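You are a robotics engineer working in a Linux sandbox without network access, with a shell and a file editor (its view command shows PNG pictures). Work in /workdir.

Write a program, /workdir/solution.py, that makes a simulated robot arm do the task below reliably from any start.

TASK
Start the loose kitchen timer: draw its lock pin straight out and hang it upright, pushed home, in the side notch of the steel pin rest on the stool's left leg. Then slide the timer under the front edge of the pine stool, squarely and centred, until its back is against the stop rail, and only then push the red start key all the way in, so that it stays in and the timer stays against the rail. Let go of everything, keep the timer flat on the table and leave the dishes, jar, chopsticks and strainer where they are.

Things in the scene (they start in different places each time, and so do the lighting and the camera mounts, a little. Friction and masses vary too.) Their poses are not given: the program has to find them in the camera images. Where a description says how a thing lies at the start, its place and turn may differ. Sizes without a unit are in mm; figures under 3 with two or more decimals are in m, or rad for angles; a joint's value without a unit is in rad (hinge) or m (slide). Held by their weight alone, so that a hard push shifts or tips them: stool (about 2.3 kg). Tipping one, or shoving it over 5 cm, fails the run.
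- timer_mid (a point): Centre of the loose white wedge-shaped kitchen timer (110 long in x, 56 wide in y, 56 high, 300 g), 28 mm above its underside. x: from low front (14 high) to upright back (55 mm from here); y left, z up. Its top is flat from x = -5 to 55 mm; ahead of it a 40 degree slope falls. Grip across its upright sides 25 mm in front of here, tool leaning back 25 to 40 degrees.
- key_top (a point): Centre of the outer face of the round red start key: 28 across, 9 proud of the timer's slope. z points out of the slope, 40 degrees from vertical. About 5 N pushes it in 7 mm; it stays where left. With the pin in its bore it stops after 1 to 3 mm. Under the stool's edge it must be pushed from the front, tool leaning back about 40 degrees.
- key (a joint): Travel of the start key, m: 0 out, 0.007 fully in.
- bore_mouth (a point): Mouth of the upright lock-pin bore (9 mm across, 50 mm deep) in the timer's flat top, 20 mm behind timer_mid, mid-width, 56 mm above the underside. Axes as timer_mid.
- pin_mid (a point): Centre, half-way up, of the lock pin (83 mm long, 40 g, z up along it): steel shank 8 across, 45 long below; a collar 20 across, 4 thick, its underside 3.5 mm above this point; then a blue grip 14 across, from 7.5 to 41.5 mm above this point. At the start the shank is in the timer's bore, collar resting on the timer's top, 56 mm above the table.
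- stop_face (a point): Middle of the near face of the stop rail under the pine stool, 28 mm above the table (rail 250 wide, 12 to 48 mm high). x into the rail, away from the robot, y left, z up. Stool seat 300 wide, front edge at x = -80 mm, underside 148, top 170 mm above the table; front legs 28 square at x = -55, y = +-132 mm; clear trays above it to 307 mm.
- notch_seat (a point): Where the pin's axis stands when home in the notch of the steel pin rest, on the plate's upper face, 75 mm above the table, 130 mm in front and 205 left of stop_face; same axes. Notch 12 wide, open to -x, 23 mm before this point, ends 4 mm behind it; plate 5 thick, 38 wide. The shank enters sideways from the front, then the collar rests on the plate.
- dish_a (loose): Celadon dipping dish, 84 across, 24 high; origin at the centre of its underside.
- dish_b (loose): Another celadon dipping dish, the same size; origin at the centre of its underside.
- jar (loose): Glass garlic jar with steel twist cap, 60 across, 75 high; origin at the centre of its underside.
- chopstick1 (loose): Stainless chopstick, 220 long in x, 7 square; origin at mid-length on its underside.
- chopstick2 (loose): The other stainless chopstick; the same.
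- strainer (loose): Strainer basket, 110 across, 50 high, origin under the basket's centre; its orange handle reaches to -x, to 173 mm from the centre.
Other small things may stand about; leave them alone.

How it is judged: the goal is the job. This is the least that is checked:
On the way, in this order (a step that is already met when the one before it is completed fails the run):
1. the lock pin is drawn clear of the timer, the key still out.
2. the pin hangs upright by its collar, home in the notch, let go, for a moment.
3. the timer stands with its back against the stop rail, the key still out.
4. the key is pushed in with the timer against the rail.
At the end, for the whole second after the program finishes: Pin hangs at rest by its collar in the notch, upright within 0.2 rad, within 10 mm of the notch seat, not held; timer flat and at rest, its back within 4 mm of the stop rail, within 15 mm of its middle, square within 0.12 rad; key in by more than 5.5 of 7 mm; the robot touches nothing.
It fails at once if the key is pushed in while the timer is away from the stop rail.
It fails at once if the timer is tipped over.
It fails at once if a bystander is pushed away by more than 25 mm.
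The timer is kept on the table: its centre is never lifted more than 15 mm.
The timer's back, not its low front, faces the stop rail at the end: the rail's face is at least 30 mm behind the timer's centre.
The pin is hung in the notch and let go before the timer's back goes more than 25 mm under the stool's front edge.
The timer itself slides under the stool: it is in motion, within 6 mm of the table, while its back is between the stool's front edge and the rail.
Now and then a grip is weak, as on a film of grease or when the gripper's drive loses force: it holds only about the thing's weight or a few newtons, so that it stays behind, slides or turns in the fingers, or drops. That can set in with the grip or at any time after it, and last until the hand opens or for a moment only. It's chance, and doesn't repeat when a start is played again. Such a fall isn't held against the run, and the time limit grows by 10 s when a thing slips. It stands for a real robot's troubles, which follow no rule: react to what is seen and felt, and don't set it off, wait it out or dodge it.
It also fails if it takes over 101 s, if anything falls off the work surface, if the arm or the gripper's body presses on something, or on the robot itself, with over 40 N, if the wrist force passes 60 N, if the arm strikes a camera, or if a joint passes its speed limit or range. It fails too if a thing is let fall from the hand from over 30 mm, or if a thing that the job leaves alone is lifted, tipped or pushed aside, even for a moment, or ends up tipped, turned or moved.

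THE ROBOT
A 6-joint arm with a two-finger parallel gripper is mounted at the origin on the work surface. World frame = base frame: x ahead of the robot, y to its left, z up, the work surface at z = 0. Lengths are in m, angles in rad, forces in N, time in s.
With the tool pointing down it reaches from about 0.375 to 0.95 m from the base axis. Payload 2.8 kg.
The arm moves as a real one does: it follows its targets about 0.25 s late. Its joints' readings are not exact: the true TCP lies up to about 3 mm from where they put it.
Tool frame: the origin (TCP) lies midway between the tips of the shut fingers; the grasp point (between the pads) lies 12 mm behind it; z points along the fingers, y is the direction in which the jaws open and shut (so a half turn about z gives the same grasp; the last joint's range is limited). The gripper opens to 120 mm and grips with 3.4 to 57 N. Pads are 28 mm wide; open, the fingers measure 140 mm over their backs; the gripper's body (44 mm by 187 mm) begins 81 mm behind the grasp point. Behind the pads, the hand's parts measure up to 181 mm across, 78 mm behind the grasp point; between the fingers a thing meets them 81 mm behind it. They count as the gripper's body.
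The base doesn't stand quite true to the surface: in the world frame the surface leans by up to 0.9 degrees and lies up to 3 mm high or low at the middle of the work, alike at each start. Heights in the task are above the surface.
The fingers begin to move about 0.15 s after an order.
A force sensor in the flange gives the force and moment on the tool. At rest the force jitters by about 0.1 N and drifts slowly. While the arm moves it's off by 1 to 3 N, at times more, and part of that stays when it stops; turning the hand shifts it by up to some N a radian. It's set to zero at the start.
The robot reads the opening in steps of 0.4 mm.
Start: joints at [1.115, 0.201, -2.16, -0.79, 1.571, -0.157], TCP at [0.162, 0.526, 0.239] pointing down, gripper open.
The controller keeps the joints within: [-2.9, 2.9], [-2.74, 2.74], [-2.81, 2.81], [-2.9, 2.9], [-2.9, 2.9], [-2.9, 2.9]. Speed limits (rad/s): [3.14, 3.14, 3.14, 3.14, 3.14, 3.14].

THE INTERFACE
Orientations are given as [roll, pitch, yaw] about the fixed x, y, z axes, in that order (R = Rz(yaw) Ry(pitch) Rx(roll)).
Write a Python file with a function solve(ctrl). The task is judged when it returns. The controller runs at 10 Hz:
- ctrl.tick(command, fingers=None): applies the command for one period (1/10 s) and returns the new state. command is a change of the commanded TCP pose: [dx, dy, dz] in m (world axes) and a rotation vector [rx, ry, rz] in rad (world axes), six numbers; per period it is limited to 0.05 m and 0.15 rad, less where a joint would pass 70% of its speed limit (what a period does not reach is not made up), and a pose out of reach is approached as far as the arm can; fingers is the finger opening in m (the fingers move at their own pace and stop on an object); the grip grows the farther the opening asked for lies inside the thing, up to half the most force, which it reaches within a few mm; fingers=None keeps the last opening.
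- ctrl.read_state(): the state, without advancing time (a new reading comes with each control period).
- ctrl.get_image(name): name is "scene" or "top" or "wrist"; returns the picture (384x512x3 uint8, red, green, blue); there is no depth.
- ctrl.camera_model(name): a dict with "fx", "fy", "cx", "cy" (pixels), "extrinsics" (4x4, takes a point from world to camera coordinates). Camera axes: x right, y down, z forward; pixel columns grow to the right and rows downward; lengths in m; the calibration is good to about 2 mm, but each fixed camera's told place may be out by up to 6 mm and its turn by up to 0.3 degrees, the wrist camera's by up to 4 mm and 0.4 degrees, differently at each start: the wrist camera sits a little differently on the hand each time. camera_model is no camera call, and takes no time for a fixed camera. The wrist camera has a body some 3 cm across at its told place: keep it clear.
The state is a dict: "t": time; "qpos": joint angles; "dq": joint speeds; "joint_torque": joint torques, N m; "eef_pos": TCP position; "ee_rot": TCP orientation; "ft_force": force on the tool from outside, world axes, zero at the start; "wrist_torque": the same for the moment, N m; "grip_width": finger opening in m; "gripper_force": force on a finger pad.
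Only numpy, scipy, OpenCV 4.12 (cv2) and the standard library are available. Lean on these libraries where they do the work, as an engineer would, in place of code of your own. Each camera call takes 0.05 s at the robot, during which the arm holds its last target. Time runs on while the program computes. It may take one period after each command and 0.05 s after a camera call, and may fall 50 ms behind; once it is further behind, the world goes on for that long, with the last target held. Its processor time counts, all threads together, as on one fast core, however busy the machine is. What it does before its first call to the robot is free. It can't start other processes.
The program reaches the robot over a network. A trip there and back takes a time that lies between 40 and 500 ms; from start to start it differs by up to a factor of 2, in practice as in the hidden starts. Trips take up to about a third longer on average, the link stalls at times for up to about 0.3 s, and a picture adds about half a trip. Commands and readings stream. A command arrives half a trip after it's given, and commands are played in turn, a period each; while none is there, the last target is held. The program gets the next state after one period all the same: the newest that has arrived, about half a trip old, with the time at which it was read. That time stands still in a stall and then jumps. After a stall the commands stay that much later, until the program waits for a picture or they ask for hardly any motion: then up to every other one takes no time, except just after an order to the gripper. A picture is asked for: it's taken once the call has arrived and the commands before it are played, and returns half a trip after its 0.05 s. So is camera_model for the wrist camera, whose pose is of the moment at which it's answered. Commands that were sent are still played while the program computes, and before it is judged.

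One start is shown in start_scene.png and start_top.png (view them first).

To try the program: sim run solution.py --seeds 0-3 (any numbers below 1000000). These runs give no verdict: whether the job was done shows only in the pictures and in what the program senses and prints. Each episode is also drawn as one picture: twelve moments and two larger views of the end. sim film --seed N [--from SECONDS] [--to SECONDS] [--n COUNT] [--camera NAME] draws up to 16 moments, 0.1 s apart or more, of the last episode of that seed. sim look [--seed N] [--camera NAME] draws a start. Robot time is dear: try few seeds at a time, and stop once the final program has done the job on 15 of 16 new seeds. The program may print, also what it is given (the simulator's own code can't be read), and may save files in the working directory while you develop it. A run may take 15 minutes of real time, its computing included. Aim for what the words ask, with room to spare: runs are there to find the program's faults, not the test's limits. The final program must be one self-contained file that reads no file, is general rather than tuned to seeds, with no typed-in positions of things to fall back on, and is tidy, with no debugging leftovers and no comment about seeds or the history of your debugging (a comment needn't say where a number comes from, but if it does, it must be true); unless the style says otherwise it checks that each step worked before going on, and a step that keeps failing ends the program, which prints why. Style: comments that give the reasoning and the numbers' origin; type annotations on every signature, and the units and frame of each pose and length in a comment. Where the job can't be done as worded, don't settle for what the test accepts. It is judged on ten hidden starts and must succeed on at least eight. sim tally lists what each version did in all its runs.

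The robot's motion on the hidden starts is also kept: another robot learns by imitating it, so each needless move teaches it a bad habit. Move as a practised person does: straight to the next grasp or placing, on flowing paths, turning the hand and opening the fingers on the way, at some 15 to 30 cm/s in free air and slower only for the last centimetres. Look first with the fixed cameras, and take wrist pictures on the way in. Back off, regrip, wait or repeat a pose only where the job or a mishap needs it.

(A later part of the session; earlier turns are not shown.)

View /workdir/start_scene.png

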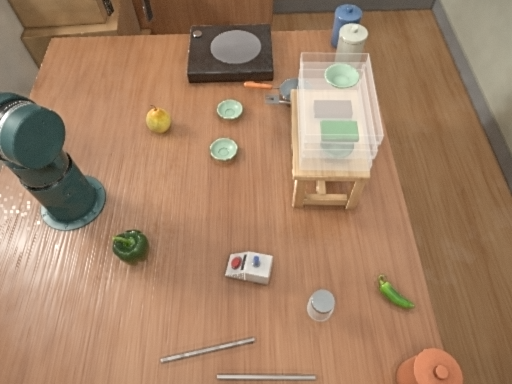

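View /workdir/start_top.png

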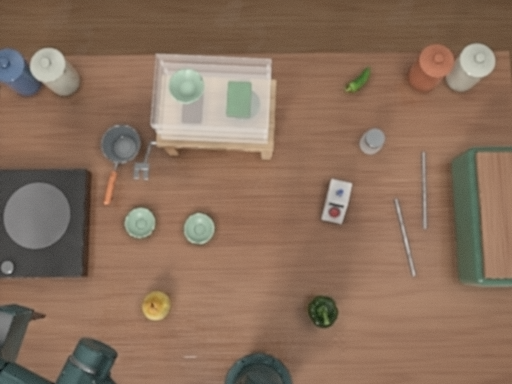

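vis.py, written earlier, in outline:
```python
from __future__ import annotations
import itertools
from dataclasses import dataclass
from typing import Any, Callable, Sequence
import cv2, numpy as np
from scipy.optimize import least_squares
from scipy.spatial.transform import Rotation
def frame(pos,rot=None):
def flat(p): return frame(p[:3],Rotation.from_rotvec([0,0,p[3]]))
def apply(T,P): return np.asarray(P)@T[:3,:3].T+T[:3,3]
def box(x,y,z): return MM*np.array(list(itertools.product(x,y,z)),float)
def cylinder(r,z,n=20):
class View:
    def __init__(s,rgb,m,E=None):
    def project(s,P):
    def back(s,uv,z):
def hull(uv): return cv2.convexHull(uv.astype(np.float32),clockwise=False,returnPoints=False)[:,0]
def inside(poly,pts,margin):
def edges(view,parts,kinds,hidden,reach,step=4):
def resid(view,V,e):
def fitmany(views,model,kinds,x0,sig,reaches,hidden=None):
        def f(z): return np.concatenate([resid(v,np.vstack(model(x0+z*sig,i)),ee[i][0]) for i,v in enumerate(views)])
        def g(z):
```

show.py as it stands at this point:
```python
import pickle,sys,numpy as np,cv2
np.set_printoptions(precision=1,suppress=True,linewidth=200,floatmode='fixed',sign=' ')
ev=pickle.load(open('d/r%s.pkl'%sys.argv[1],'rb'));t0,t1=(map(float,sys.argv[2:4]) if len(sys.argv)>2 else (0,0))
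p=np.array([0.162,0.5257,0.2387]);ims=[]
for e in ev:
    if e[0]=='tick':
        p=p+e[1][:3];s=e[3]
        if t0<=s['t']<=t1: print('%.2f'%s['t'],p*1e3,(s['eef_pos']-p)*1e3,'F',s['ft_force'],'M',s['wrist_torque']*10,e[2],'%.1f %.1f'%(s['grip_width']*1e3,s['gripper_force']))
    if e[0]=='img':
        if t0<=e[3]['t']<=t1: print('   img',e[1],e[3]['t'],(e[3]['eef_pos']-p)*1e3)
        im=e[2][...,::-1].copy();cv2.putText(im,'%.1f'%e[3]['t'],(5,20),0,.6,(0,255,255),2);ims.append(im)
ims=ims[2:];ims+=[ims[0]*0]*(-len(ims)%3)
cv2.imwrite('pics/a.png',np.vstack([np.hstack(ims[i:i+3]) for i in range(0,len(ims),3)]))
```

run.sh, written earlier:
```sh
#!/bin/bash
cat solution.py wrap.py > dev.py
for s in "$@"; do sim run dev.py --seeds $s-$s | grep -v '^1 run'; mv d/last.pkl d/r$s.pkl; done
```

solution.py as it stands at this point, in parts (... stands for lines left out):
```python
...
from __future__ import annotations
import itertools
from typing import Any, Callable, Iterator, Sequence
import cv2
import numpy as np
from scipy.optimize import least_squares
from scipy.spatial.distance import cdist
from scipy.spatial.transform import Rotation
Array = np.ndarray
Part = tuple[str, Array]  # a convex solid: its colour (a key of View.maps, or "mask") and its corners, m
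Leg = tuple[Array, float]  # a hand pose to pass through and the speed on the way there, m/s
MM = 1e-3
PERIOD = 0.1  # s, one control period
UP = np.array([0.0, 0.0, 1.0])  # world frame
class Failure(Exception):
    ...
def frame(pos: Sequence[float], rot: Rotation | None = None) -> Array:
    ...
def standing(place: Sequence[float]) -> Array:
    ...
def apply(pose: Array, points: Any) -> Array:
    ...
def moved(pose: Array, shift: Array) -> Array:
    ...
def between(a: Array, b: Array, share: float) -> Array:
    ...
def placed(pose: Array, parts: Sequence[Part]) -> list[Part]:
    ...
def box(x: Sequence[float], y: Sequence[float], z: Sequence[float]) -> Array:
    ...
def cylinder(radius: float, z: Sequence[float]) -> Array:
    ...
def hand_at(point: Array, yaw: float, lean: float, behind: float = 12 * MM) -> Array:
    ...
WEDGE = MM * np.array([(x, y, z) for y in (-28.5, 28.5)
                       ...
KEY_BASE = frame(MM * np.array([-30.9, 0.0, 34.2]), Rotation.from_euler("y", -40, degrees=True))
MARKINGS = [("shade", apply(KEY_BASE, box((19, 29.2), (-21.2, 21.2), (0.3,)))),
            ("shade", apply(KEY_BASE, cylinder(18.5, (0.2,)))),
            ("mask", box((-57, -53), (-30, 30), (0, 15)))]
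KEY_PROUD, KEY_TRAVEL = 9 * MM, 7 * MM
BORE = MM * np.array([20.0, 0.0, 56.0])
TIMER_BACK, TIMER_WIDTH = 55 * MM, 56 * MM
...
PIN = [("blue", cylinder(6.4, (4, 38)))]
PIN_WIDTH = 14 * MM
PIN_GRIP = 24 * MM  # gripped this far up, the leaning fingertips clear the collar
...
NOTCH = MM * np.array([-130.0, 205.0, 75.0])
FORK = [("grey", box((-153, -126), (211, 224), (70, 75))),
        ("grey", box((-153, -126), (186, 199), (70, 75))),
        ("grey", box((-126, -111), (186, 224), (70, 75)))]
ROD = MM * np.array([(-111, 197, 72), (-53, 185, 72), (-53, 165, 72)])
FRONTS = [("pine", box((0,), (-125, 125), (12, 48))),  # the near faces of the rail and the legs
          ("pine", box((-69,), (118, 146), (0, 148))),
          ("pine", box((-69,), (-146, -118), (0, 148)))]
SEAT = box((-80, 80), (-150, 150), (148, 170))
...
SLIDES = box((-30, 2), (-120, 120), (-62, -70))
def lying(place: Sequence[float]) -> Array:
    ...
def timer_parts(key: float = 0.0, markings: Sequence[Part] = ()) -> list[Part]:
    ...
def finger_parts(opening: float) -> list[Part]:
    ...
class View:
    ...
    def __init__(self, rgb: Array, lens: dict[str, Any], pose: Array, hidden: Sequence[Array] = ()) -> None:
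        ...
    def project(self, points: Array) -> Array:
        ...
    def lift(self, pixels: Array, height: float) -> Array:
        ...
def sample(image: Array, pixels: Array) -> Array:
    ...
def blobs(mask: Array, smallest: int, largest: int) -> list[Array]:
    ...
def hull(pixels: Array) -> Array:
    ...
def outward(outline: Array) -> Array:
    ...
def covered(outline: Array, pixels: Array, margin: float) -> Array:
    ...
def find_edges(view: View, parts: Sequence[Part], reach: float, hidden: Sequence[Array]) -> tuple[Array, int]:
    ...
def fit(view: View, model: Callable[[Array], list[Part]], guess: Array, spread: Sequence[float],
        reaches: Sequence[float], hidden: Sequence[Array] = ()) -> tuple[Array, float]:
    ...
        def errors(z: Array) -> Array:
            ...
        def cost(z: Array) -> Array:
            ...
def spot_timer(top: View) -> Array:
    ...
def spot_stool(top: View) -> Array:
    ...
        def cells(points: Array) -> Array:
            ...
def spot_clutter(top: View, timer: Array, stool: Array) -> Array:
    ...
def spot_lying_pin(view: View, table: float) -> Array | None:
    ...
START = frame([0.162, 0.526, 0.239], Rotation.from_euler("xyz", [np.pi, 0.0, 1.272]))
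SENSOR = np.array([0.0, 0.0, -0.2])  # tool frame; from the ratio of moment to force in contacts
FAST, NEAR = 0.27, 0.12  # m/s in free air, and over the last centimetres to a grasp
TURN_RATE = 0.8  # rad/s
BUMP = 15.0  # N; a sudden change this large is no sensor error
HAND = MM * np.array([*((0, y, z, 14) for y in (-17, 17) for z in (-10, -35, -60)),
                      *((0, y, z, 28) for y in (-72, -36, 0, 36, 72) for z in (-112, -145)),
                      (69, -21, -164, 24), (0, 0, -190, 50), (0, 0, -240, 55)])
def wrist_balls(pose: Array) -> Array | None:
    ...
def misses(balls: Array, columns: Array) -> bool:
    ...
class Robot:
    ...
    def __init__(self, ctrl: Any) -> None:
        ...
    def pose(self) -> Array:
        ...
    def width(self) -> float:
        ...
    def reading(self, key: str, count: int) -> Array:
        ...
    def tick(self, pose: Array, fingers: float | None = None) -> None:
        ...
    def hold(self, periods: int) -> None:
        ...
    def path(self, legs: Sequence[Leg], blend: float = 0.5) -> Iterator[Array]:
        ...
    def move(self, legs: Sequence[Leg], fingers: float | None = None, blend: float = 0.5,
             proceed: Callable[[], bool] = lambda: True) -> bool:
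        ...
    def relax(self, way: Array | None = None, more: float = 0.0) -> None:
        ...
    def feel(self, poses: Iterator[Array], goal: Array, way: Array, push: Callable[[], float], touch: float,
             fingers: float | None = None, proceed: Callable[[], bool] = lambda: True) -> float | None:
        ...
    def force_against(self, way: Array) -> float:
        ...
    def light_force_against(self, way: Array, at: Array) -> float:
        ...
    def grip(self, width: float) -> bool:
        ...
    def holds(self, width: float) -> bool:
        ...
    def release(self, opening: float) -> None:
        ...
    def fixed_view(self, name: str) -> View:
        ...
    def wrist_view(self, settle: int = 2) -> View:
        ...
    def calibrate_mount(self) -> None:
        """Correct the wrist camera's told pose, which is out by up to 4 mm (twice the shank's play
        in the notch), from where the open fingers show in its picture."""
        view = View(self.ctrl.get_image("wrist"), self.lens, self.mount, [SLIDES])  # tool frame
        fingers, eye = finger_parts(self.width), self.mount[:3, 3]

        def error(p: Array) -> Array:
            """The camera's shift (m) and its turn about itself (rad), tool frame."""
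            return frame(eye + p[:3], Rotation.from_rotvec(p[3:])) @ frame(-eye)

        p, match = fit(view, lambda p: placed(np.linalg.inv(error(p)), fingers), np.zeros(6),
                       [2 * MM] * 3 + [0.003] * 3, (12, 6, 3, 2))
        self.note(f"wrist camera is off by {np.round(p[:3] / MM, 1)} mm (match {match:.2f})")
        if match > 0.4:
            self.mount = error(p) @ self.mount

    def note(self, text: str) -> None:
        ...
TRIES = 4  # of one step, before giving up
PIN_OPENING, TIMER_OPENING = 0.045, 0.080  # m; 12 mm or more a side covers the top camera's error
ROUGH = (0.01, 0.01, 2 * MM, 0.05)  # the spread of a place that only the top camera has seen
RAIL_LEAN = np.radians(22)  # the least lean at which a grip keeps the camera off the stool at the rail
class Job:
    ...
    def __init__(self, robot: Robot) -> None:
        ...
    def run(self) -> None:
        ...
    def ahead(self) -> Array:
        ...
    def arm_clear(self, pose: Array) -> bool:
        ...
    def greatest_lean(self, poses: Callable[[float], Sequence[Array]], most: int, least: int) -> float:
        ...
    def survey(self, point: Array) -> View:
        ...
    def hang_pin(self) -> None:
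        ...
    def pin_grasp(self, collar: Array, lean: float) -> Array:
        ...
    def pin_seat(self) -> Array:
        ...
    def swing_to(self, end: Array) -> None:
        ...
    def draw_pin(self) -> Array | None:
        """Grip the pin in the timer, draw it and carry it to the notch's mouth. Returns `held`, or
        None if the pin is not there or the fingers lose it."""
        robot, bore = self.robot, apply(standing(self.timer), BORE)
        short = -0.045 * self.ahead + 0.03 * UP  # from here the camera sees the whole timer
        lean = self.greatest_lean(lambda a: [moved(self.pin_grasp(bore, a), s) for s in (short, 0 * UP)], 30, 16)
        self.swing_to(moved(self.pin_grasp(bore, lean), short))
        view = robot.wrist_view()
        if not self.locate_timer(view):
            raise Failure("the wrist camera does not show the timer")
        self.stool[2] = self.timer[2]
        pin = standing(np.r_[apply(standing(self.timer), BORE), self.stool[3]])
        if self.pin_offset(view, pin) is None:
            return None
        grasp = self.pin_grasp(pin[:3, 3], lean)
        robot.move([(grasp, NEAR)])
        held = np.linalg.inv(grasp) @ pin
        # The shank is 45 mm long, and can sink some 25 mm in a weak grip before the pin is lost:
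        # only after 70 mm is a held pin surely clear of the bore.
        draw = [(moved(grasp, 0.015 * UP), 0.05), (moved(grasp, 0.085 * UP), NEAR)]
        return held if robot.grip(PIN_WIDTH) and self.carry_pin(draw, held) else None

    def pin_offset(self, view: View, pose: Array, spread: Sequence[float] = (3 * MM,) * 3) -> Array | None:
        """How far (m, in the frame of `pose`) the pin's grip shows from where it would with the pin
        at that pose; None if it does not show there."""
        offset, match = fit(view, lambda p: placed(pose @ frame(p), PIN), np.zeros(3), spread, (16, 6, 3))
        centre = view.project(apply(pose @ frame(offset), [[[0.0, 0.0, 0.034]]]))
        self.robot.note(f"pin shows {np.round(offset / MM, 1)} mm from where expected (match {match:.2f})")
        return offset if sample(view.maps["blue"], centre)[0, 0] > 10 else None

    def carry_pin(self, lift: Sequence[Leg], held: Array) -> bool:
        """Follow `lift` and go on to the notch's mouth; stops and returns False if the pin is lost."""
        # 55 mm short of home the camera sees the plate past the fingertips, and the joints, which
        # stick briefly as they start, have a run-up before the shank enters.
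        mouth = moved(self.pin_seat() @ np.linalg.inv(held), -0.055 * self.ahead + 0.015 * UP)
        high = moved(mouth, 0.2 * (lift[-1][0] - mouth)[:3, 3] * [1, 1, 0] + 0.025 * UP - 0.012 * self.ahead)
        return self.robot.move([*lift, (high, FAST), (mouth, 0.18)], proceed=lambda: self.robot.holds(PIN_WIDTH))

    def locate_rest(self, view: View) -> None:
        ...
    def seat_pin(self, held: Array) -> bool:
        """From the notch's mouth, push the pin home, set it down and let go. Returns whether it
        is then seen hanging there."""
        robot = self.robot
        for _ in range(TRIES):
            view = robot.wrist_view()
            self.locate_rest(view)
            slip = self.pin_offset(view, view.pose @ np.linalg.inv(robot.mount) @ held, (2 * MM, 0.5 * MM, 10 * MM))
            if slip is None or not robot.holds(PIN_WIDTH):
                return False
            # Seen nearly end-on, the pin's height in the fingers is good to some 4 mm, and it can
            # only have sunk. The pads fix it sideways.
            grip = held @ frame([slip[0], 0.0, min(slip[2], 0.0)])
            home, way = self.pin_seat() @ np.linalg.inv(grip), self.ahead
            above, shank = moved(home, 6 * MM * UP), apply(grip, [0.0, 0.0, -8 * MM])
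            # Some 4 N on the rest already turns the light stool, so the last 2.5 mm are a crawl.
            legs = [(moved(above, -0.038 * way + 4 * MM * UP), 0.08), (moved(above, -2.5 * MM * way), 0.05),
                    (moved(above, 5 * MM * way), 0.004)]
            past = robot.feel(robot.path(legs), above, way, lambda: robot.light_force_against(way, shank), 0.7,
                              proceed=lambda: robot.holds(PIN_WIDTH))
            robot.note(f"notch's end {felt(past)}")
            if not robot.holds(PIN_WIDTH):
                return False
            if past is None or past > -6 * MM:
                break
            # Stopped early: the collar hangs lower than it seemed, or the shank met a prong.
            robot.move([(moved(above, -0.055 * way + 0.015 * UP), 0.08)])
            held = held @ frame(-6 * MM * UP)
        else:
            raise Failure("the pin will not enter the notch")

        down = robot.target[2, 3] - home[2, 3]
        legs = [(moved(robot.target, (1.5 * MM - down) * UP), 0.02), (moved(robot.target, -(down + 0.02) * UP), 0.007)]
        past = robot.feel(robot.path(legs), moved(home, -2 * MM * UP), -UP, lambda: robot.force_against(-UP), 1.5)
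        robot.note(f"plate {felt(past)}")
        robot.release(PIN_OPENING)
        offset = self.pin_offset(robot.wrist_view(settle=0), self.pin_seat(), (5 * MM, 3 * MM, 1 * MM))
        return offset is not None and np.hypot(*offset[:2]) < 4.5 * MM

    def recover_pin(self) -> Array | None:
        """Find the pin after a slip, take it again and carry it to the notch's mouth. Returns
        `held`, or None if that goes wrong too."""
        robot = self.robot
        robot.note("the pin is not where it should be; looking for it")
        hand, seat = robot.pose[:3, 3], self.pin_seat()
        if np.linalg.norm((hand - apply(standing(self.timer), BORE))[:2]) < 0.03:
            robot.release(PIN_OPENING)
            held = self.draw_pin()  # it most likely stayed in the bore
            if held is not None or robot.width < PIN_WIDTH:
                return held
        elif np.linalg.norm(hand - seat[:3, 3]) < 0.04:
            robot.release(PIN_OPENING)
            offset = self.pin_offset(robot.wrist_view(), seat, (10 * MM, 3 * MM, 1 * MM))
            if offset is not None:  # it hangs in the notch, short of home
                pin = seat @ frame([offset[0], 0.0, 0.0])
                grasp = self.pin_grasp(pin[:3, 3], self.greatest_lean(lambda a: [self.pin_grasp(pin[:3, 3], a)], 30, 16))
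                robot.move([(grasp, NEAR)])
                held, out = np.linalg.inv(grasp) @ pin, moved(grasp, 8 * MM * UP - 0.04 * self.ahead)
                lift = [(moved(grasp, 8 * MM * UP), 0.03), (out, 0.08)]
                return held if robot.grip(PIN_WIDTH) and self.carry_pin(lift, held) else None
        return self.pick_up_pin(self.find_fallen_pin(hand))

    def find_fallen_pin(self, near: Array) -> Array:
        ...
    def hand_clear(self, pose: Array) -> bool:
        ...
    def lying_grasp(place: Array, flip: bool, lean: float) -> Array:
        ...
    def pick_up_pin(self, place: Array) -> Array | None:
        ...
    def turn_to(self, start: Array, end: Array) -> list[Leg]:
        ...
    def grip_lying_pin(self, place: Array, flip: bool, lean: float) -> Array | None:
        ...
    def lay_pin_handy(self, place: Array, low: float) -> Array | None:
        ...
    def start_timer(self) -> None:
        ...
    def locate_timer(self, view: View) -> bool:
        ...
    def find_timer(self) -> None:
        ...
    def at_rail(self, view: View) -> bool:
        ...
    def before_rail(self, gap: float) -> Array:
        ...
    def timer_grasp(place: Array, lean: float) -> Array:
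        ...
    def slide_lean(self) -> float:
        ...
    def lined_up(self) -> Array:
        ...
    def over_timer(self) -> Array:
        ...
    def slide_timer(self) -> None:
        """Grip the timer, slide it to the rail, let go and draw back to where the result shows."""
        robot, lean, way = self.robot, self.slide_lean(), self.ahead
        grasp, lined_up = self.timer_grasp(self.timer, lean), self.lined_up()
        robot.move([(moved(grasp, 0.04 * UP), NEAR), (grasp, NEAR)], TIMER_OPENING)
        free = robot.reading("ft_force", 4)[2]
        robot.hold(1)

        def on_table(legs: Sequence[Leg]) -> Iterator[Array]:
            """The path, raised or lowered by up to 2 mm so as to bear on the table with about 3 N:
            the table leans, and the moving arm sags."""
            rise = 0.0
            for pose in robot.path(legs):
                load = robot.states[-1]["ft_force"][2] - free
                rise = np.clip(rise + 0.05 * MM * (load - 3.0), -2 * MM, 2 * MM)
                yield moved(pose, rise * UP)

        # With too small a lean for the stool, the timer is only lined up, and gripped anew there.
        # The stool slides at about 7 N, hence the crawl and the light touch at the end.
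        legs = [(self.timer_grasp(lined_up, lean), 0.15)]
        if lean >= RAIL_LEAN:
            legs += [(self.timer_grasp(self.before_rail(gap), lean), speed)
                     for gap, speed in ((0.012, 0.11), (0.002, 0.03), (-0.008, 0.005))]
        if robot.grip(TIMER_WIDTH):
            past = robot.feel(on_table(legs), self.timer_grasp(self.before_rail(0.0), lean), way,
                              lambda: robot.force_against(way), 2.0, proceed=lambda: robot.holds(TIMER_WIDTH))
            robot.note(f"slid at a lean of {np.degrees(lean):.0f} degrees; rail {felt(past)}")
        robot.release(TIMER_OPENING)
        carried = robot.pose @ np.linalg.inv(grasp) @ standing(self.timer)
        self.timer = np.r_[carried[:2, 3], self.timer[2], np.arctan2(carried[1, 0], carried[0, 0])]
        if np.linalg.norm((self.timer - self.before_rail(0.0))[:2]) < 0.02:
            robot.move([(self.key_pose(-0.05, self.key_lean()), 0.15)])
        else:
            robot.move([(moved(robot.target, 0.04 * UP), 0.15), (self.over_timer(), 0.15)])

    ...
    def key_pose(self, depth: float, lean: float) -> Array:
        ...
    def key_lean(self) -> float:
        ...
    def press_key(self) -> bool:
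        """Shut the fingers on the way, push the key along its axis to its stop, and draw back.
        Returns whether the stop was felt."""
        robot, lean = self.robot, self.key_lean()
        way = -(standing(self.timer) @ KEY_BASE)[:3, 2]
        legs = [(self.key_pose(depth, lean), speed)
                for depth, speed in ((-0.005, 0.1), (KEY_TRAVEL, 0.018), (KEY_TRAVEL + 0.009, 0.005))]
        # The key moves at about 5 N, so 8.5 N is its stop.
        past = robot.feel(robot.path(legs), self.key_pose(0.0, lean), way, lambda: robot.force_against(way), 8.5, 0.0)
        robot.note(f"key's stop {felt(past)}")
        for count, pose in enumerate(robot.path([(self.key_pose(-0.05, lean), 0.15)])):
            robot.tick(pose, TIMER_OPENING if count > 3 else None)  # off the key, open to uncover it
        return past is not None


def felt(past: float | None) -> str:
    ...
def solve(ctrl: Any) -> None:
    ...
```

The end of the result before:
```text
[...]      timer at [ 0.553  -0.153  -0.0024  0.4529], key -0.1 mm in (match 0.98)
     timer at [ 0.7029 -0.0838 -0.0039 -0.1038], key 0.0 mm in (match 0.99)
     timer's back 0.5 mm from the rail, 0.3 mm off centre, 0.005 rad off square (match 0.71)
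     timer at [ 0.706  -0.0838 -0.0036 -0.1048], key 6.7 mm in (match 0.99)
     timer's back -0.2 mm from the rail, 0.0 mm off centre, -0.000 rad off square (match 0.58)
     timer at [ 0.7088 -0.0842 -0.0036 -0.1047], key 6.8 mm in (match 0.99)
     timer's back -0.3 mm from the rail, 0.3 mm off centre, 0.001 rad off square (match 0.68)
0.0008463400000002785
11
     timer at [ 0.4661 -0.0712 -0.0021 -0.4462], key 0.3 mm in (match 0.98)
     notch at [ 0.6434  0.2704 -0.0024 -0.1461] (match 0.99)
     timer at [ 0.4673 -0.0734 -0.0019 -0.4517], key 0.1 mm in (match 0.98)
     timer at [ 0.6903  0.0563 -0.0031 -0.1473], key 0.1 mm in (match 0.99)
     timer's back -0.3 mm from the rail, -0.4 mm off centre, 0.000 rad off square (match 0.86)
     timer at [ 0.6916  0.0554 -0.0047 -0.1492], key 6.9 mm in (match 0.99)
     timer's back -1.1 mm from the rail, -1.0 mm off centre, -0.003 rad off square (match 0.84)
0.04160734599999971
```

```bash
cd /workdir; cat > m5.py <<'E'
from vis import *
import vis,pickle
np.set_printoptions(precision=3,suppress=True,linewidth=200)
def tcp(s): return frame(s['eef_pos'],Rotation.from_euler('xyz',s['ee_rot']))
V=[];W=[];S=[]
for n,seed in enumerate((0,1,2,3,4,10,11)):
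    ev=pickle.load(open('d/r%d.pkl'%seed,'rb'));m=[e[2] for e in ev if e[0]=='cam' and e[1]=='wrist'][0];X=m['extrinsics']@tcp(ev[0][1])
    I=[e for e in ev if e[0]=='img' and e[1]=='wrist'];seen=set()
    for e in I:
        w=round(e[3]['grip_width']*1e3)
        if w in (120,45,80) and w not in seen and (w!=80 or e[3]['t']<23): seen.add(w);V.append(View(e[2],m,X));W.append(e[3]['grip_width']*1e3);S.append(n)
Xi=np.linalg.inv(X)
def fingers(w,g):
    out=[]
    for s in (1,-1):
        out.append(box((-g[0],g[0]),(s*(w/2+g[1]),s*(w/2+g[2])),(g[3],-80)))
        out.append(box((-g[4],g[4]),(s*(w/2+g[5]),s*(w/2+g[1])),(g[6],-47)))
    return out
def model(x,i):
    p=x[9+6*S[i]:15+6*S[i]];c=Xi[:3,3]
    T=frame(c+p[:3]*MM,Rotation.from_rotvec(np.radians(p[3:])))@frame(-c);out=[]
    for q in fingers(W[i],x[:7]):
        q=apply(X@np.linalg.inv(T),q);r2=(q[:,0]**2+q[:,1]**2)/q[:,2]**2
        q[:,:2]*=(1+x[7]*np.minimum(r2,.6)+x[8])[:,None];out.append(apply(Xi,q))
    return out
hid=[[box((-30,2),(-120,120),(-62,-70))]]*len(V)
for sk in (1e-6,.05):
  x,q,m,ee=fitmany(V,model,['dark']*4,[13.6,2.1,10.6,.4,11.4,0,-3.7,0,0]+[0]*42,[1]*7+[sk,1e-6]+[2,2,2,.2,.2,.2]*7,[10,4,2,2],hid)
  print(x[:9],q,m);print(x[9:].reshape(7,6));print(x[9:].reshape(7,6).mean(0))
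cv2.imwrite('pics/a.png',np.vstack([draw(V[i],model(x,i),ee[i][0])[660:] for i in (3,4,5)]))
E
python3 m5.py;  python3 show.py 4 18.8 23 | cut -c1-130; python3 m5.py >/dev/null
```

View /workdir/pics/a.png

```text
[11.864  3.819 11.028  1.787 12.268  0.09  -3.611 -0.    -0.   ] 0.7047694126921561 0.49717626876217136
[[-0.817 -2.317  0.58  -0.251  0.655  0.044]
 [-1.498  1.932  0.063 -0.13   0.684  0.042]
 [ 0.246 -1.031 -0.712  0.139  0.492 -0.225]
 [-3.148 -0.977  1.11  -0.1    0.645 -0.056]
 [-3.878 -0.541 -3.472 -0.066  0.624  0.128]
 [-0.666  1.668 -2.321 -0.163  0.591  0.014]
 [ 0.381 -1.568 -1.449  0.169  0.522 -0.184]]
[-1.34  -0.405 -0.886 -0.057  0.602 -0.034]
[11.541  2.869 11.12   2.786 12.354  0.043 -3.776  0.03  -0.   ] 0.7054166666666667 0.500895933498745
[[-0.813 -2.285  0.384 -0.274  0.676  0.076]
 [-1.503  2.012 -0.291 -0.115  0.702  0.053]
 [ 0.334 -0.926 -1.167  0.15   0.495 -0.184]
 [-3.233 -0.918  0.87  -0.1    0.682 -0.036]
 [-3.739 -0.425 -3.483 -0.028  0.575  0.126]
 [-0.717  1.76  -2.611 -0.139  0.631  0.03 ]
 [ 0.328 -1.509 -1.887  0.166  0.577 -0.178]]
[-1.335 -0.327 -1.169 -0.049  0.62  -0.016]
18.83 [ 498.5 -171.0   14.4] [ 0.0 -0.1  0.8] F [ 0.4  4.6 -0.4] M [ 2.2  3.0  0.1] 0.049 75.3 0.0
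18.93 [ 498.5 -171.0   14.4] [ 0.1  0.2  0.4] F [ 2.5  6.5 -0.9] M [ 2.3 -0.8  0.3] 0.049 55.7 18.1
19.03 [ 498.5 -171.0   14.4] [ 0.1  0.2  0.4] F [-0.6  5.2  1.6] M [ 4.2  3.3  0.9] 0.049 55.7 28.5
19.12 [ 498.6 -170.9   14.4] [ 0.1 -0.0  0.4] F [-1.0  5.5  2.2] M [ 4.3  3.6  1.0] None 55.7 28.5
19.23 [ 499.6 -168.7   14.4] [-0.9 -2.2  0.4] F [-1.6  5.8  3.4] M [ 4.6  4.1  1.1] None 55.7 28.5
19.33 [ 502.8 -161.9   14.4] [-4.0 -9.0  0.4] F [-1.5  5.5  3.8] M [ 4.2  3.6  0.9] None 55.7 28.5
19.44 [ 508.1 -150.5   14.5] [ -9.2 -20.5   0.3] F [-1.4  5.8  3.8] M [ 3.9  3.1  1.3] None 55.7 28.5
19.53 [ 514.4 -137.1   14.6] [-15.1 -34.0   0.2] F [-1.9  3.7  3.6] M [ 1.6  4.0 -0.4] None 55.7 28.5
19.63 [ 520.7 -123.5   14.7] [-18.7 -42.4   0.1] F [-0.3  2.0  1.0] M [-0.3  3.6 -1.7] None 55.7 28.5
19.73 [ 527.1 -109.9   14.6] [-20.7 -45.6   0.1] F [-1.1  2.4  0.2] M [ 0.1  4.1 -1.6] None 55.7 28.5
19.83 [533.4 -96.3  14.5] [-21.3 -47.1   0.0] F [-0.8  1.8  5.9] M [-1.8  0.6 -2.4] None 55.7 28.5
19.93 [539.8 -82.7  14.7] [-21.6 -47.8  -0.4] F [-0.6  1.6 10.1] M [-2.9 -2.1 -2.9] None 55.7 28.5
20.03 [546.1 -69.1  15.1] [-21.8 -48.2  -0.9] F [-0.3  1.5  9.9] M [-2.7 -2.0 -2.8] None 55.7 28.5
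20.14 [552.5 -55.5  15.5] [-21.5 -47.3  -1.4] F [-0.5  2.1  9.6] M [-2.7 -1.8 -2.8] None 55.7 28.5
20.23 [558.8 -41.9  15.8] [-22.3 -48.5  -1.9] F [-0.6  1.9  8.8] M [-2.7 -1.5 -2.9] None 55.7 28.5
20.33 [565.4 -29.1  16.2] [-22.8 -47.7  -2.4] F [-1.0  1.6  7.6] M [-2.6 -1.1 -2.8] None 55.7 28.5
20.43 [573.0 -19.8  16.4] [-24.5 -43.3  -2.8] F [-0.6  1.7  5.8] M [-2.4 -0.7 -2.7] None 55.7 28.5
20.52 [582.4 -16.2  16.4] [-28.3 -34.5  -2.9] F [-0.8  1.4  5.0] M [-2.2 -0.2 -2.6] None 55.7 28.5
20.63 [593.0 -16.6  16.4] [-32.0 -20.4  -3.1] F [-1.6  2.1  4.3] M [-1.5  0.5 -2.3] None 55.7 28.5
20.73 [603.9 -18.0  16.4] [-35.7  -9.0  -3.3] F [-2.1  2.6  4.2] M [-0.6  1.3 -1.8] None 55.7 28.5
20.83 [614.8 -19.5  16.4] [-38.2  -1.3  -3.4] F [-2.4  3.4  4.3] M [ 0.8  1.9 -1.0] None 55.7 28.5
20.93 [625.7 -20.9  16.4] [-39.6   3.1  -3.6] F [-3.1  3.9  4.3] M [ 2.0  2.1 -0.3] None 55.7 28.5
21.03 [636.6 -22.3  16.4] [-40.2   5.2  -3.7] F [-3.3  4.4  4.7] M [ 2.6  2.1  0.0] None 55.7 28.5
21.12 [646.4 -23.6  16.4] [-40.4   6.2  -3.9] F [-3.1  4.7  4.5] M [ 2.8  2.1  0.1] None 55.7 28.5
21.23 [653.7 -24.5  16.4] [-36.1   6.1  -4.0] F [-2.7  4.5  4.5] M [ 2.8  2.0  0.2] None 55.7 28.5
21.34 [658.2 -25.1  16.4] [-29.3   5.5  -4.2] F [-2.5  4.8  4.0] M [ 3.0  1.8  0.2] None 55.7 28.5
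21.43 [661.1 -25.5  16.4] [-23.5   4.8  -4.3] F [-2.2  4.3  4.4] M [ 2.8  1.7  0.2] None 55.7 28.5
21.53 [663.3 -25.8  16.4] [-17.9   4.0  -4.3] F [-2.3  4.6  2.6] M [ 3.0  1.8  0.3] None 55.7 28.5
21.63 [664.5 -26.0  16.4] [-13.2   2.8  -4.3] F [-1.0  4.3 -0.1] M [ 2.8  2.2  0.3] None 55.7 28.5
21.74 [665.1 -26.0  16.3] [-9.2  1.8 -3.7] F [-0.8  4.6 -2.9] M [ 2.5  5.2  0.2] None 55.7 28.5
21.83 [665.6 -26.1  16.0] [-6.9  1.2 -3.1] F [-0.4  4.5 -4.7] M [ 2.2  7.5 -0.0] None 55.7 28.5
21.93 [666.1 -26.2  15.7] [-4.9  0.8 -1.8] F [-0.2  4.1 -4.4] M [ 2.2  7.6 -0.0] None 55.7 28.5
22.03 [666.6 -26.2  15.4] [-3.5  0.5 -0.6] F [ 0.5  4.9 -4.8] M [ 2.3  7.5 -0.1] None 55.7 28.5
22.13 [667.1 -26.3  15.0] [-2.8  0.4  0.1] F [-0.3  4.2 -4.8] M [ 2.3  7.8  0.1] None 55.7 28.5
22.24 [667.6 -26.4  14.7] [-2.1  0.2  0.9] F [ 0.1  4.5 -4.9] M [ 2.4  7.7  0.1] None 55.7 28.5
22.33 [668.1 -26.4  14.3] [-2.4  0.3  1.1] F [-3.5  4.7 -4.4] M [  2.9  12.7   0.0] None 55.7 28.5
22.43 [668.6 -26.5  14.0] [-2.8  0.3  1.2] F [-7.2  5.4 -3.0] M [  3.4  18.2   0.3] None 55.7 28.5
22.54 [665.2 -26.0  14.0] [ 1.5 -0.2  1.3] F [-6.2  5.4 -4.5] M [  3.6  17.9   0.3] None 55.7 28.5
22.63 [665.2 -26.0  14.0] [ 2.0 -0.3  1.4] F [-6.1  5.1 -4.9] M [  3.7  18.3   0.3] 0.08 55.7 28.5
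22.73 [665.2 -26.0  14.0] [ 2.2 -0.4  1.5] F [-5.1  5.0 -5.2] M [  3.6  17.4   0.2] 0.08 55.7 28.5
22.83 [665.2 -26.0  14.0] [ 3.4 -0.5  2.9] F [-0.6  4.1  0.3] M [ 1.9  2.6  0.1] 0.08 59.0 0.0
22.94 [665.2 -26.0  14.0] [ 3.3 -0.5  2.8] F [-0.1  4.0 -2.6] M [ 2.0  4.0  0.2] 0.08 76.7 0.0
```

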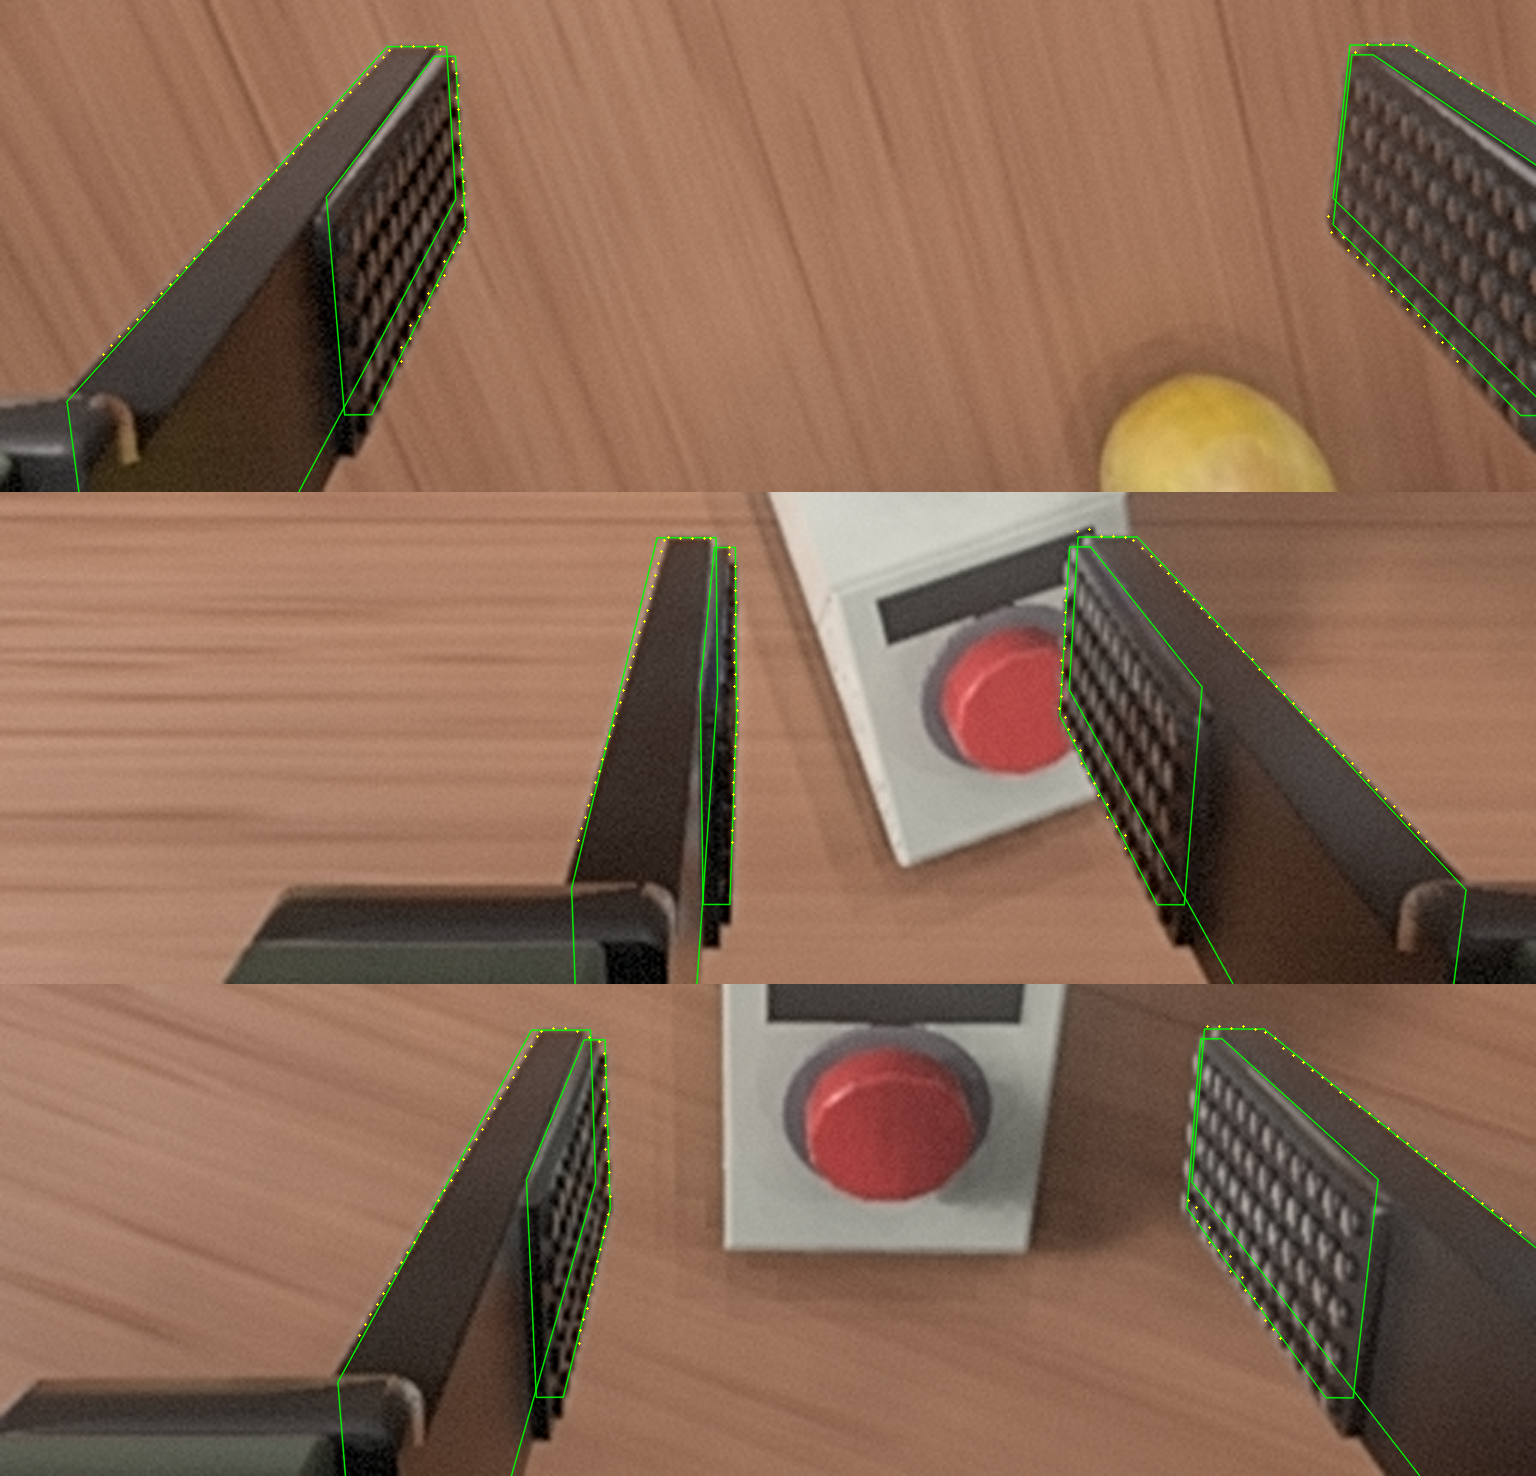

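```bash
cd /workdir; python3 - <<'E'
s=open('solution.py').read()
def rep(a,b):
    global s
    assert s.count(a)==1,(a,s.count(a)); s=s.replace(a,b)
rep('''        fingers, eye = finger_parts(self.width), self.mount[:3, 3]
''','''        # Measured against a gripped pin: the fingers' outline, seen from one side, fits 1 mm off.
        fingers, eye = placed(frame([0.0, -1 * MM, 0.0]), finger_parts(self.width)), self.mount[:3, 3]
''')
rep('''            """The path, raised or lowered by up to 2 mm so as to bear on the table with about 3 N:
            the table leans, and the moving arm sags."""
            rise = 0.0
            for pose in robot.path(legs):
                load = robot.states[-1]["ft_force"][2] - free
                rise = np.clip(rise + 0.05 * MM * (load - 3.0), -2 * MM, 2 * MM)
                yield moved(pose, rise * UP)
''','''            """The path, with its height trimmed to bear on the leaning table with about 4 N. The arm
            yields some 3 N a mm and answers 0.4 s late, so a higher gain would make it hunt."""
            rise = 0.0
            for pose in robot.path(legs):
                rise = np.clip(rise + 0.05 * MM * (load() - 4.0), -4 * MM, 0.5 * MM)
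                yield moved(pose, rise * UP)
''')
rep('''        def on_table(legs''','''        def load() -> float:
            """The force (N) with which the hand presses the timer onto the table."""
            return robot.states[-1]["ft_force"][2] - free

        def push() -> float:
            """The force (N) against the slide, less the load's friction (measured: about a quarter)."""
            return robot.force_against(way) - 0.25 * load()

        def on_table(legs''')
rep('''lean), way,
                              lambda: robot.force_against(way), 2.0, proceed''','''lean), way, push, 2.2,
                              proceed''')
rep("((-0.005, 0.1), (KEY_TRAVEL, 0.018), (KEY_TRAVEL + 0.009, 0.005))","((-0.005, 0.1), (0.005, 0.018), (KEY_TRAVEL + 0.008, 0.005))")
rep("# The key moves at about 5 N, so 8.5 N is its stop.","# The key moves at about 5 N, so 8 N is its stop; much more would shove the stool.")
rep("robot.force_against(way), 8.5, 0.0","robot.force_against(way), 8.0, 0.0")
rep('''        return held if robot.grip(PIN_WIDTH) and self.carry_pin(draw, held) else None

    def pin_offset''','''
        def secure() -> bool:
            """A grip that is felt to fade while the pin is still deep in the bore is taken anew."""
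            return robot.states[-1]["gripper_force"] > 8.0 or robot.pose[2, 3] > grasp[2, 3] + 8 * MM

        return held if robot.grip(PIN_WIDTH) and self.carry_pin(draw, held, secure) else None

    def pin_offset''')
rep('''    def carry_pin(self, lift: Sequence[Leg], held: Array) -> bool:
        """Follow `lift` and go on to the notch's mouth; stops and returns False if the pin is lost."""
''','''    def carry_pin(self, lift: Sequence[Leg], held: Array, secure: Callable[[], bool] = lambda: True) -> bool:
        """Follow `lift` and go on to the notch's mouth. Stops and returns False if the pin is lost
        or `secure` fails."""
''')
rep('''(mouth, 0.18)], proceed=lambda: self.robot.holds(PIN_WIDTH))''','''(mouth, 0.18)],
                               proceed=lambda: self.robot.holds(PIN_WIDTH) and secure())''')
rep('''< 0.03:
            robot.release(PIN_OPENING)
''','''< 0.03:
            if robot.holds(PIN_WIDTH):
                robot.relax()  # let it back down into the bore
            robot.release(PIN_OPENING)
''')
open('solution.py','w').write(s)
E
./run.sh 5 6 7 8 9 12 | grep -v -e drawn -e printed
```

```text
seed 5: ran (27.69 s, 0.23 s of it while the program computed)
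  peaks (forces smoothed over 0.04 s; joint_speed as a share of its limit): {'wrist_N': 14.56, 'joint_speed': 0.27}
      0.0 s  wrist camera is off by [-2.4 -0.7  1.1] mm (match 0.60)
      4.9 s  timer at [ 0.4779 -0.12   -0.0029 -0.3704], key 0.6 mm in (match 0.98)
      4.9 s  pin shows [ 0.2  0.1 -1.2] mm from where expected (match 0.80)
      9.7 s  notch at [ 0.6248  0.2039 -0.0067 -0.0753] (match 0.74)
      9.7 s  pin shows [-0.7 -0.   5.5] mm from where expected (match 0.30)
     11.6 s  notch's end felt at -2.8 mm
     12.7 s  plate felt at -2.4 mm
     13.3 s  pin shows [-1.8 -1.1  0.6] mm from where expected (match 0.88)
     16.0 s  timer at [ 0.4783 -0.1214 -0.0028 -0.3765], key 0.3 mm in (match 0.99)
     21.6 s  slid at a lean of 30 degrees; rail felt at +0.6 mm
     23.4 s  timer at [ 0.6861 -0.0105 -0.0053 -0.0795], key 0.2 mm in (match 0.99)
     23.4 s  timer's back -0.5 mm from the rail, 4.0 mm off centre, -0.005 rad off square (match 0.68)
     25.1 s  key's stop felt at +2.5 mm
     26.3 s  timer at [ 0.6885 -0.0092 -0.0058 -0.08  ], key 7.1 mm in (match 0.93)
     26.3 s  timer's back -0.8 mm from the rail, 3.5 mm off centre, -0.001 rad off square (match 0.67)
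     26.3 s  done
seed 6: ran (26.08 s, 0.09 s of it while the program computed)
  peaks (forces smoothed over 0.04 s; joint_speed as a share of its limit): {'wrist_N': 23.13, 'joint_speed': 0.17}
      0.0 s  wrist camera is off by [-0.1 -2.   3. ] mm (match 0.69)
      4.9 s  timer at [ 0.5987 -0.1086 -0.0023 -0.2263], key 0.5 mm in (match 0.97)
      4.9 s  pin shows [ 0.6 -0.3 -2.4] mm from where expected (match 0.75)
      9.5 s  notch at [ 0.6339  0.1764 -0.0041 -0.043 ] (match 0.85)
      9.5 s  pin shows [ 1.1  0.1 -5. ] mm from where expected (match 0.45)
     13.2 s  notch's end not felt
     14.9 s  plate felt at +2.1 mm
     15.9 s  pin shows [-2.   0.1 -0.2] mm from where expected (match 0.65)
     18.4 s  timer at [ 0.5988 -0.1087 -0.0021 -0.2254], key 0.4 mm in (match 0.98)
     23.5 s  slid at a lean of 30 degrees; rail felt at -0.3 mm
    Giving up: the hand bumped into something.
seed 7: ran (30.11 s, 0.28 s of it while the program computed)
  peaks (forces smoothed over 0.04 s; joint_speed as a share of its limit): {'wrist_N': 13.27, 'joint_speed': 0.34}
      0.0 s  wrist camera is off by [-0.4  0.1  1.2] mm (match 0.60)
      4.7 s  timer at [ 0.4858 -0.0725 -0.002   0.343 ], key 0.1 mm in (match 0.97)
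      4.7 s  pin shows [ 0.4  0.3 -1.3] mm from where expected (match 0.88)
      9.5 s  notch at [ 0.6302  0.2382 -0.0022 -0.0856] (match 0.99)
      9.5 s  pin shows [ 1.3  0.1 -4.6] mm from where expected (match 0.55)
     12.3 s  notch's end felt at +0.9 mm
     14.7 s  plate felt at +5.8 mm
     15.5 s  pin shows [ 0.6  0.9 -0.3] mm from where expected (match 0.57)
     18.2 s  timer at [ 0.4856 -0.0727 -0.0019  0.3426], key -0.1 mm in (match 0.99)
     23.6 s  slid at a lean of 30 degrees; rail felt at -0.0 mm
     25.4 s  timer at [ 0.6894  0.0261 -0.0042 -0.0856], key -0.2 mm in (match 0.98)
     25.4 s  timer's back -0.4 mm from the rail, 1.4 mm off centre, 0.000 rad off square (match 0.64)
     27.3 s  key's stop felt at +4.6 mm
     28.7 s  timer at [ 0.6913  0.026  -0.0045 -0.0854], key 7.0 mm in (match 0.97)
     28.7 s  timer's back -0.4 mm from the rail, 1.4 mm off centre, 0.001 rad off square (match 0.60)
     28.7 s  done
seed 8: ran (30.2 s, 0.33 s of it while the program computed)
  peaks (forces smoothed over 0.04 s; joint_speed as a share of its limit): {'wrist_N': 13.8, 'joint_speed': 0.25}
      0.0 s  wrist camera is off by [0.6 0.5 1.5] mm (match 0.63)
      4.8 s  timer at [ 0.4937 -0.086  -0.0019  0.0617], key 0.1 mm in (match 0.97)
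      4.8 s  pin shows [ 0.6 -0.  -1.9] mm from where expected (match 0.65)
      9.6 s  notch at [ 0.6004  0.2453 -0.0015  0.0803] (match 0.98)
      9.6 s  pin shows [ 0.9  0.1 -3.9] mm from where expected (match 0.50)
     12.2 s  notch's end felt at +0.6 mm
     14.4 s  plate felt at +5.3 mm
     15.1 s  pin shows [-0.1  0.2 -0.4] mm from where expected (match 0.57)
     17.9 s  timer at [ 0.4939 -0.0864 -0.0016  0.0602], key 0.1 mm in (match 0.98)
     23.6 s  slid at a lean of 30 degrees; rail felt at +0.9 mm
     25.4 s  timer at [ 0.6942  0.0459 -0.0041  0.0767], key -0.8 mm in (match 0.97)
     25.4 s  timer's back -0.2 mm from the rail, 2.2 mm off centre, -0.001 rad off square (match 0.71)
     27.4 s  key's stop felt at +5.0 mm
     28.8 s  timer at [ 0.6969  0.0464 -0.0044  0.0786], key 6.7 mm in (match 0.96)
     28.8 s  timer's back -0.4 mm from the rail, 2.2 mm off centre, 0.001 rad off square (match 0.72)
     28.8 s  done
seed 9: ran (26.85 s, 0.26 s of it while the program computed)
  peaks (forces smoothed over 0.04 s; joint_speed as a share of its limit): {'wrist_N': 17.89, 'joint_speed': 0.37}
      0.0 s  wrist camera is off by [-0.4 -2.4  0.9] mm (match 0.69)
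      4.3 s  timer at [ 0.5272 -0.0211 -0.0018  0.4694], key 0.4 mm in (match 0.98)
      4.3 s  pin shows [-0.   0.1 -0.7] mm from where expected (match 0.55)
      8.6 s  notch at [ 0.576   0.213  -0.0019  0.0828] (match 0.81)
      8.6 s  pin shows [ 0.9  0.2 -3.7] mm from where expected (match 0.50)
     10.8 s  notch's end felt at -0.3 mm
     12.7 s  plate felt at +3.0 mm
     13.4 s  pin shows [-0.7  0.4 -0. ] mm from where expected (match 0.88)
     15.7 s  timer at [ 0.5272 -0.0213 -0.0023  0.468 ], key 0.3 mm in (match 0.98)
     20.4 s  slid at a lean of 30 degrees; rail felt at -1.0 mm
     22.3 s  timer at [ 0.6691  0.0125 -0.0037  0.0769], key 0.3 mm in (match 0.97)
     22.3 s  timer's back -0.0 mm from the rail, 2.4 mm off centre, -0.001 rad off square (match 0.66)
     24.2 s  key's stop felt at +4.6 mm
     25.5 s  timer at [ 0.6705  0.0128 -0.0033  0.0774], key 7.2 mm in (match 0.99)
     25.5 s  timer's back -0.1 mm from the rail, 2.2 mm off centre, -0.002 rad off square (match 0.73)
     25.5 s  done
seed 12: ran (30.97 s, 0.28 s of it while the program computed)
  peaks (forces smoothed over 0.04 s; joint_speed as a share of its limit): {'wrist_N': 13.55, 'joint_speed': 0.23}
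      0.0 s  wrist camera is off by [-1.5 -0.5  2.5] mm (match 0.68)
      4.9 s  timer at [ 0.4852 -0.1609 -0.0006 -0.3485], key 0.5 mm in (match 0.98)
      4.9 s  pin shows [ 0.4 -0.1 -1.7] mm from where expected (match 0.95)
     10.1 s  notch at [ 0.6203  0.2502 -0.0025 -0.0995] (match 0.86)
     10.1 s  pin shows [ 1.3  0.  -5.5] mm from where expected (match 0.55)
     12.4 s  notch's end felt at +0.4 mm
     14.8 s  plate felt at +5.5 mm
     15.5 s  pin shows [-0.8  1.1  0.4] mm from where expected (match 0.82)
     18.5 s  timer at [ 0.4856 -0.1616 -0.0006 -0.3486], key 0.3 mm in (match 0.99)
     24.5 s  slid at a lean of 28 degrees; rail felt at +0.1 mm
     26.3 s  timer at [ 0.6759  0.0423 -0.0037 -0.1003], key 0.3 mm in (match 1.00)
     26.3 s  timer's back -0.3 mm from the rail, -1.3 mm off centre, -0.001 rad off square (match 0.58)
     28.2 s  key's stop felt at +5.4 mm
     29.6 s  timer at [ 0.6777  0.0419 -0.0033 -0.1031], key 6.7 mm in (match 1.00)
     29.6 s  timer's back -0.2 mm from the rail, -1.2 mm off centre, -0.004 rad off square (match 0.56)
     29.6 s  done
```

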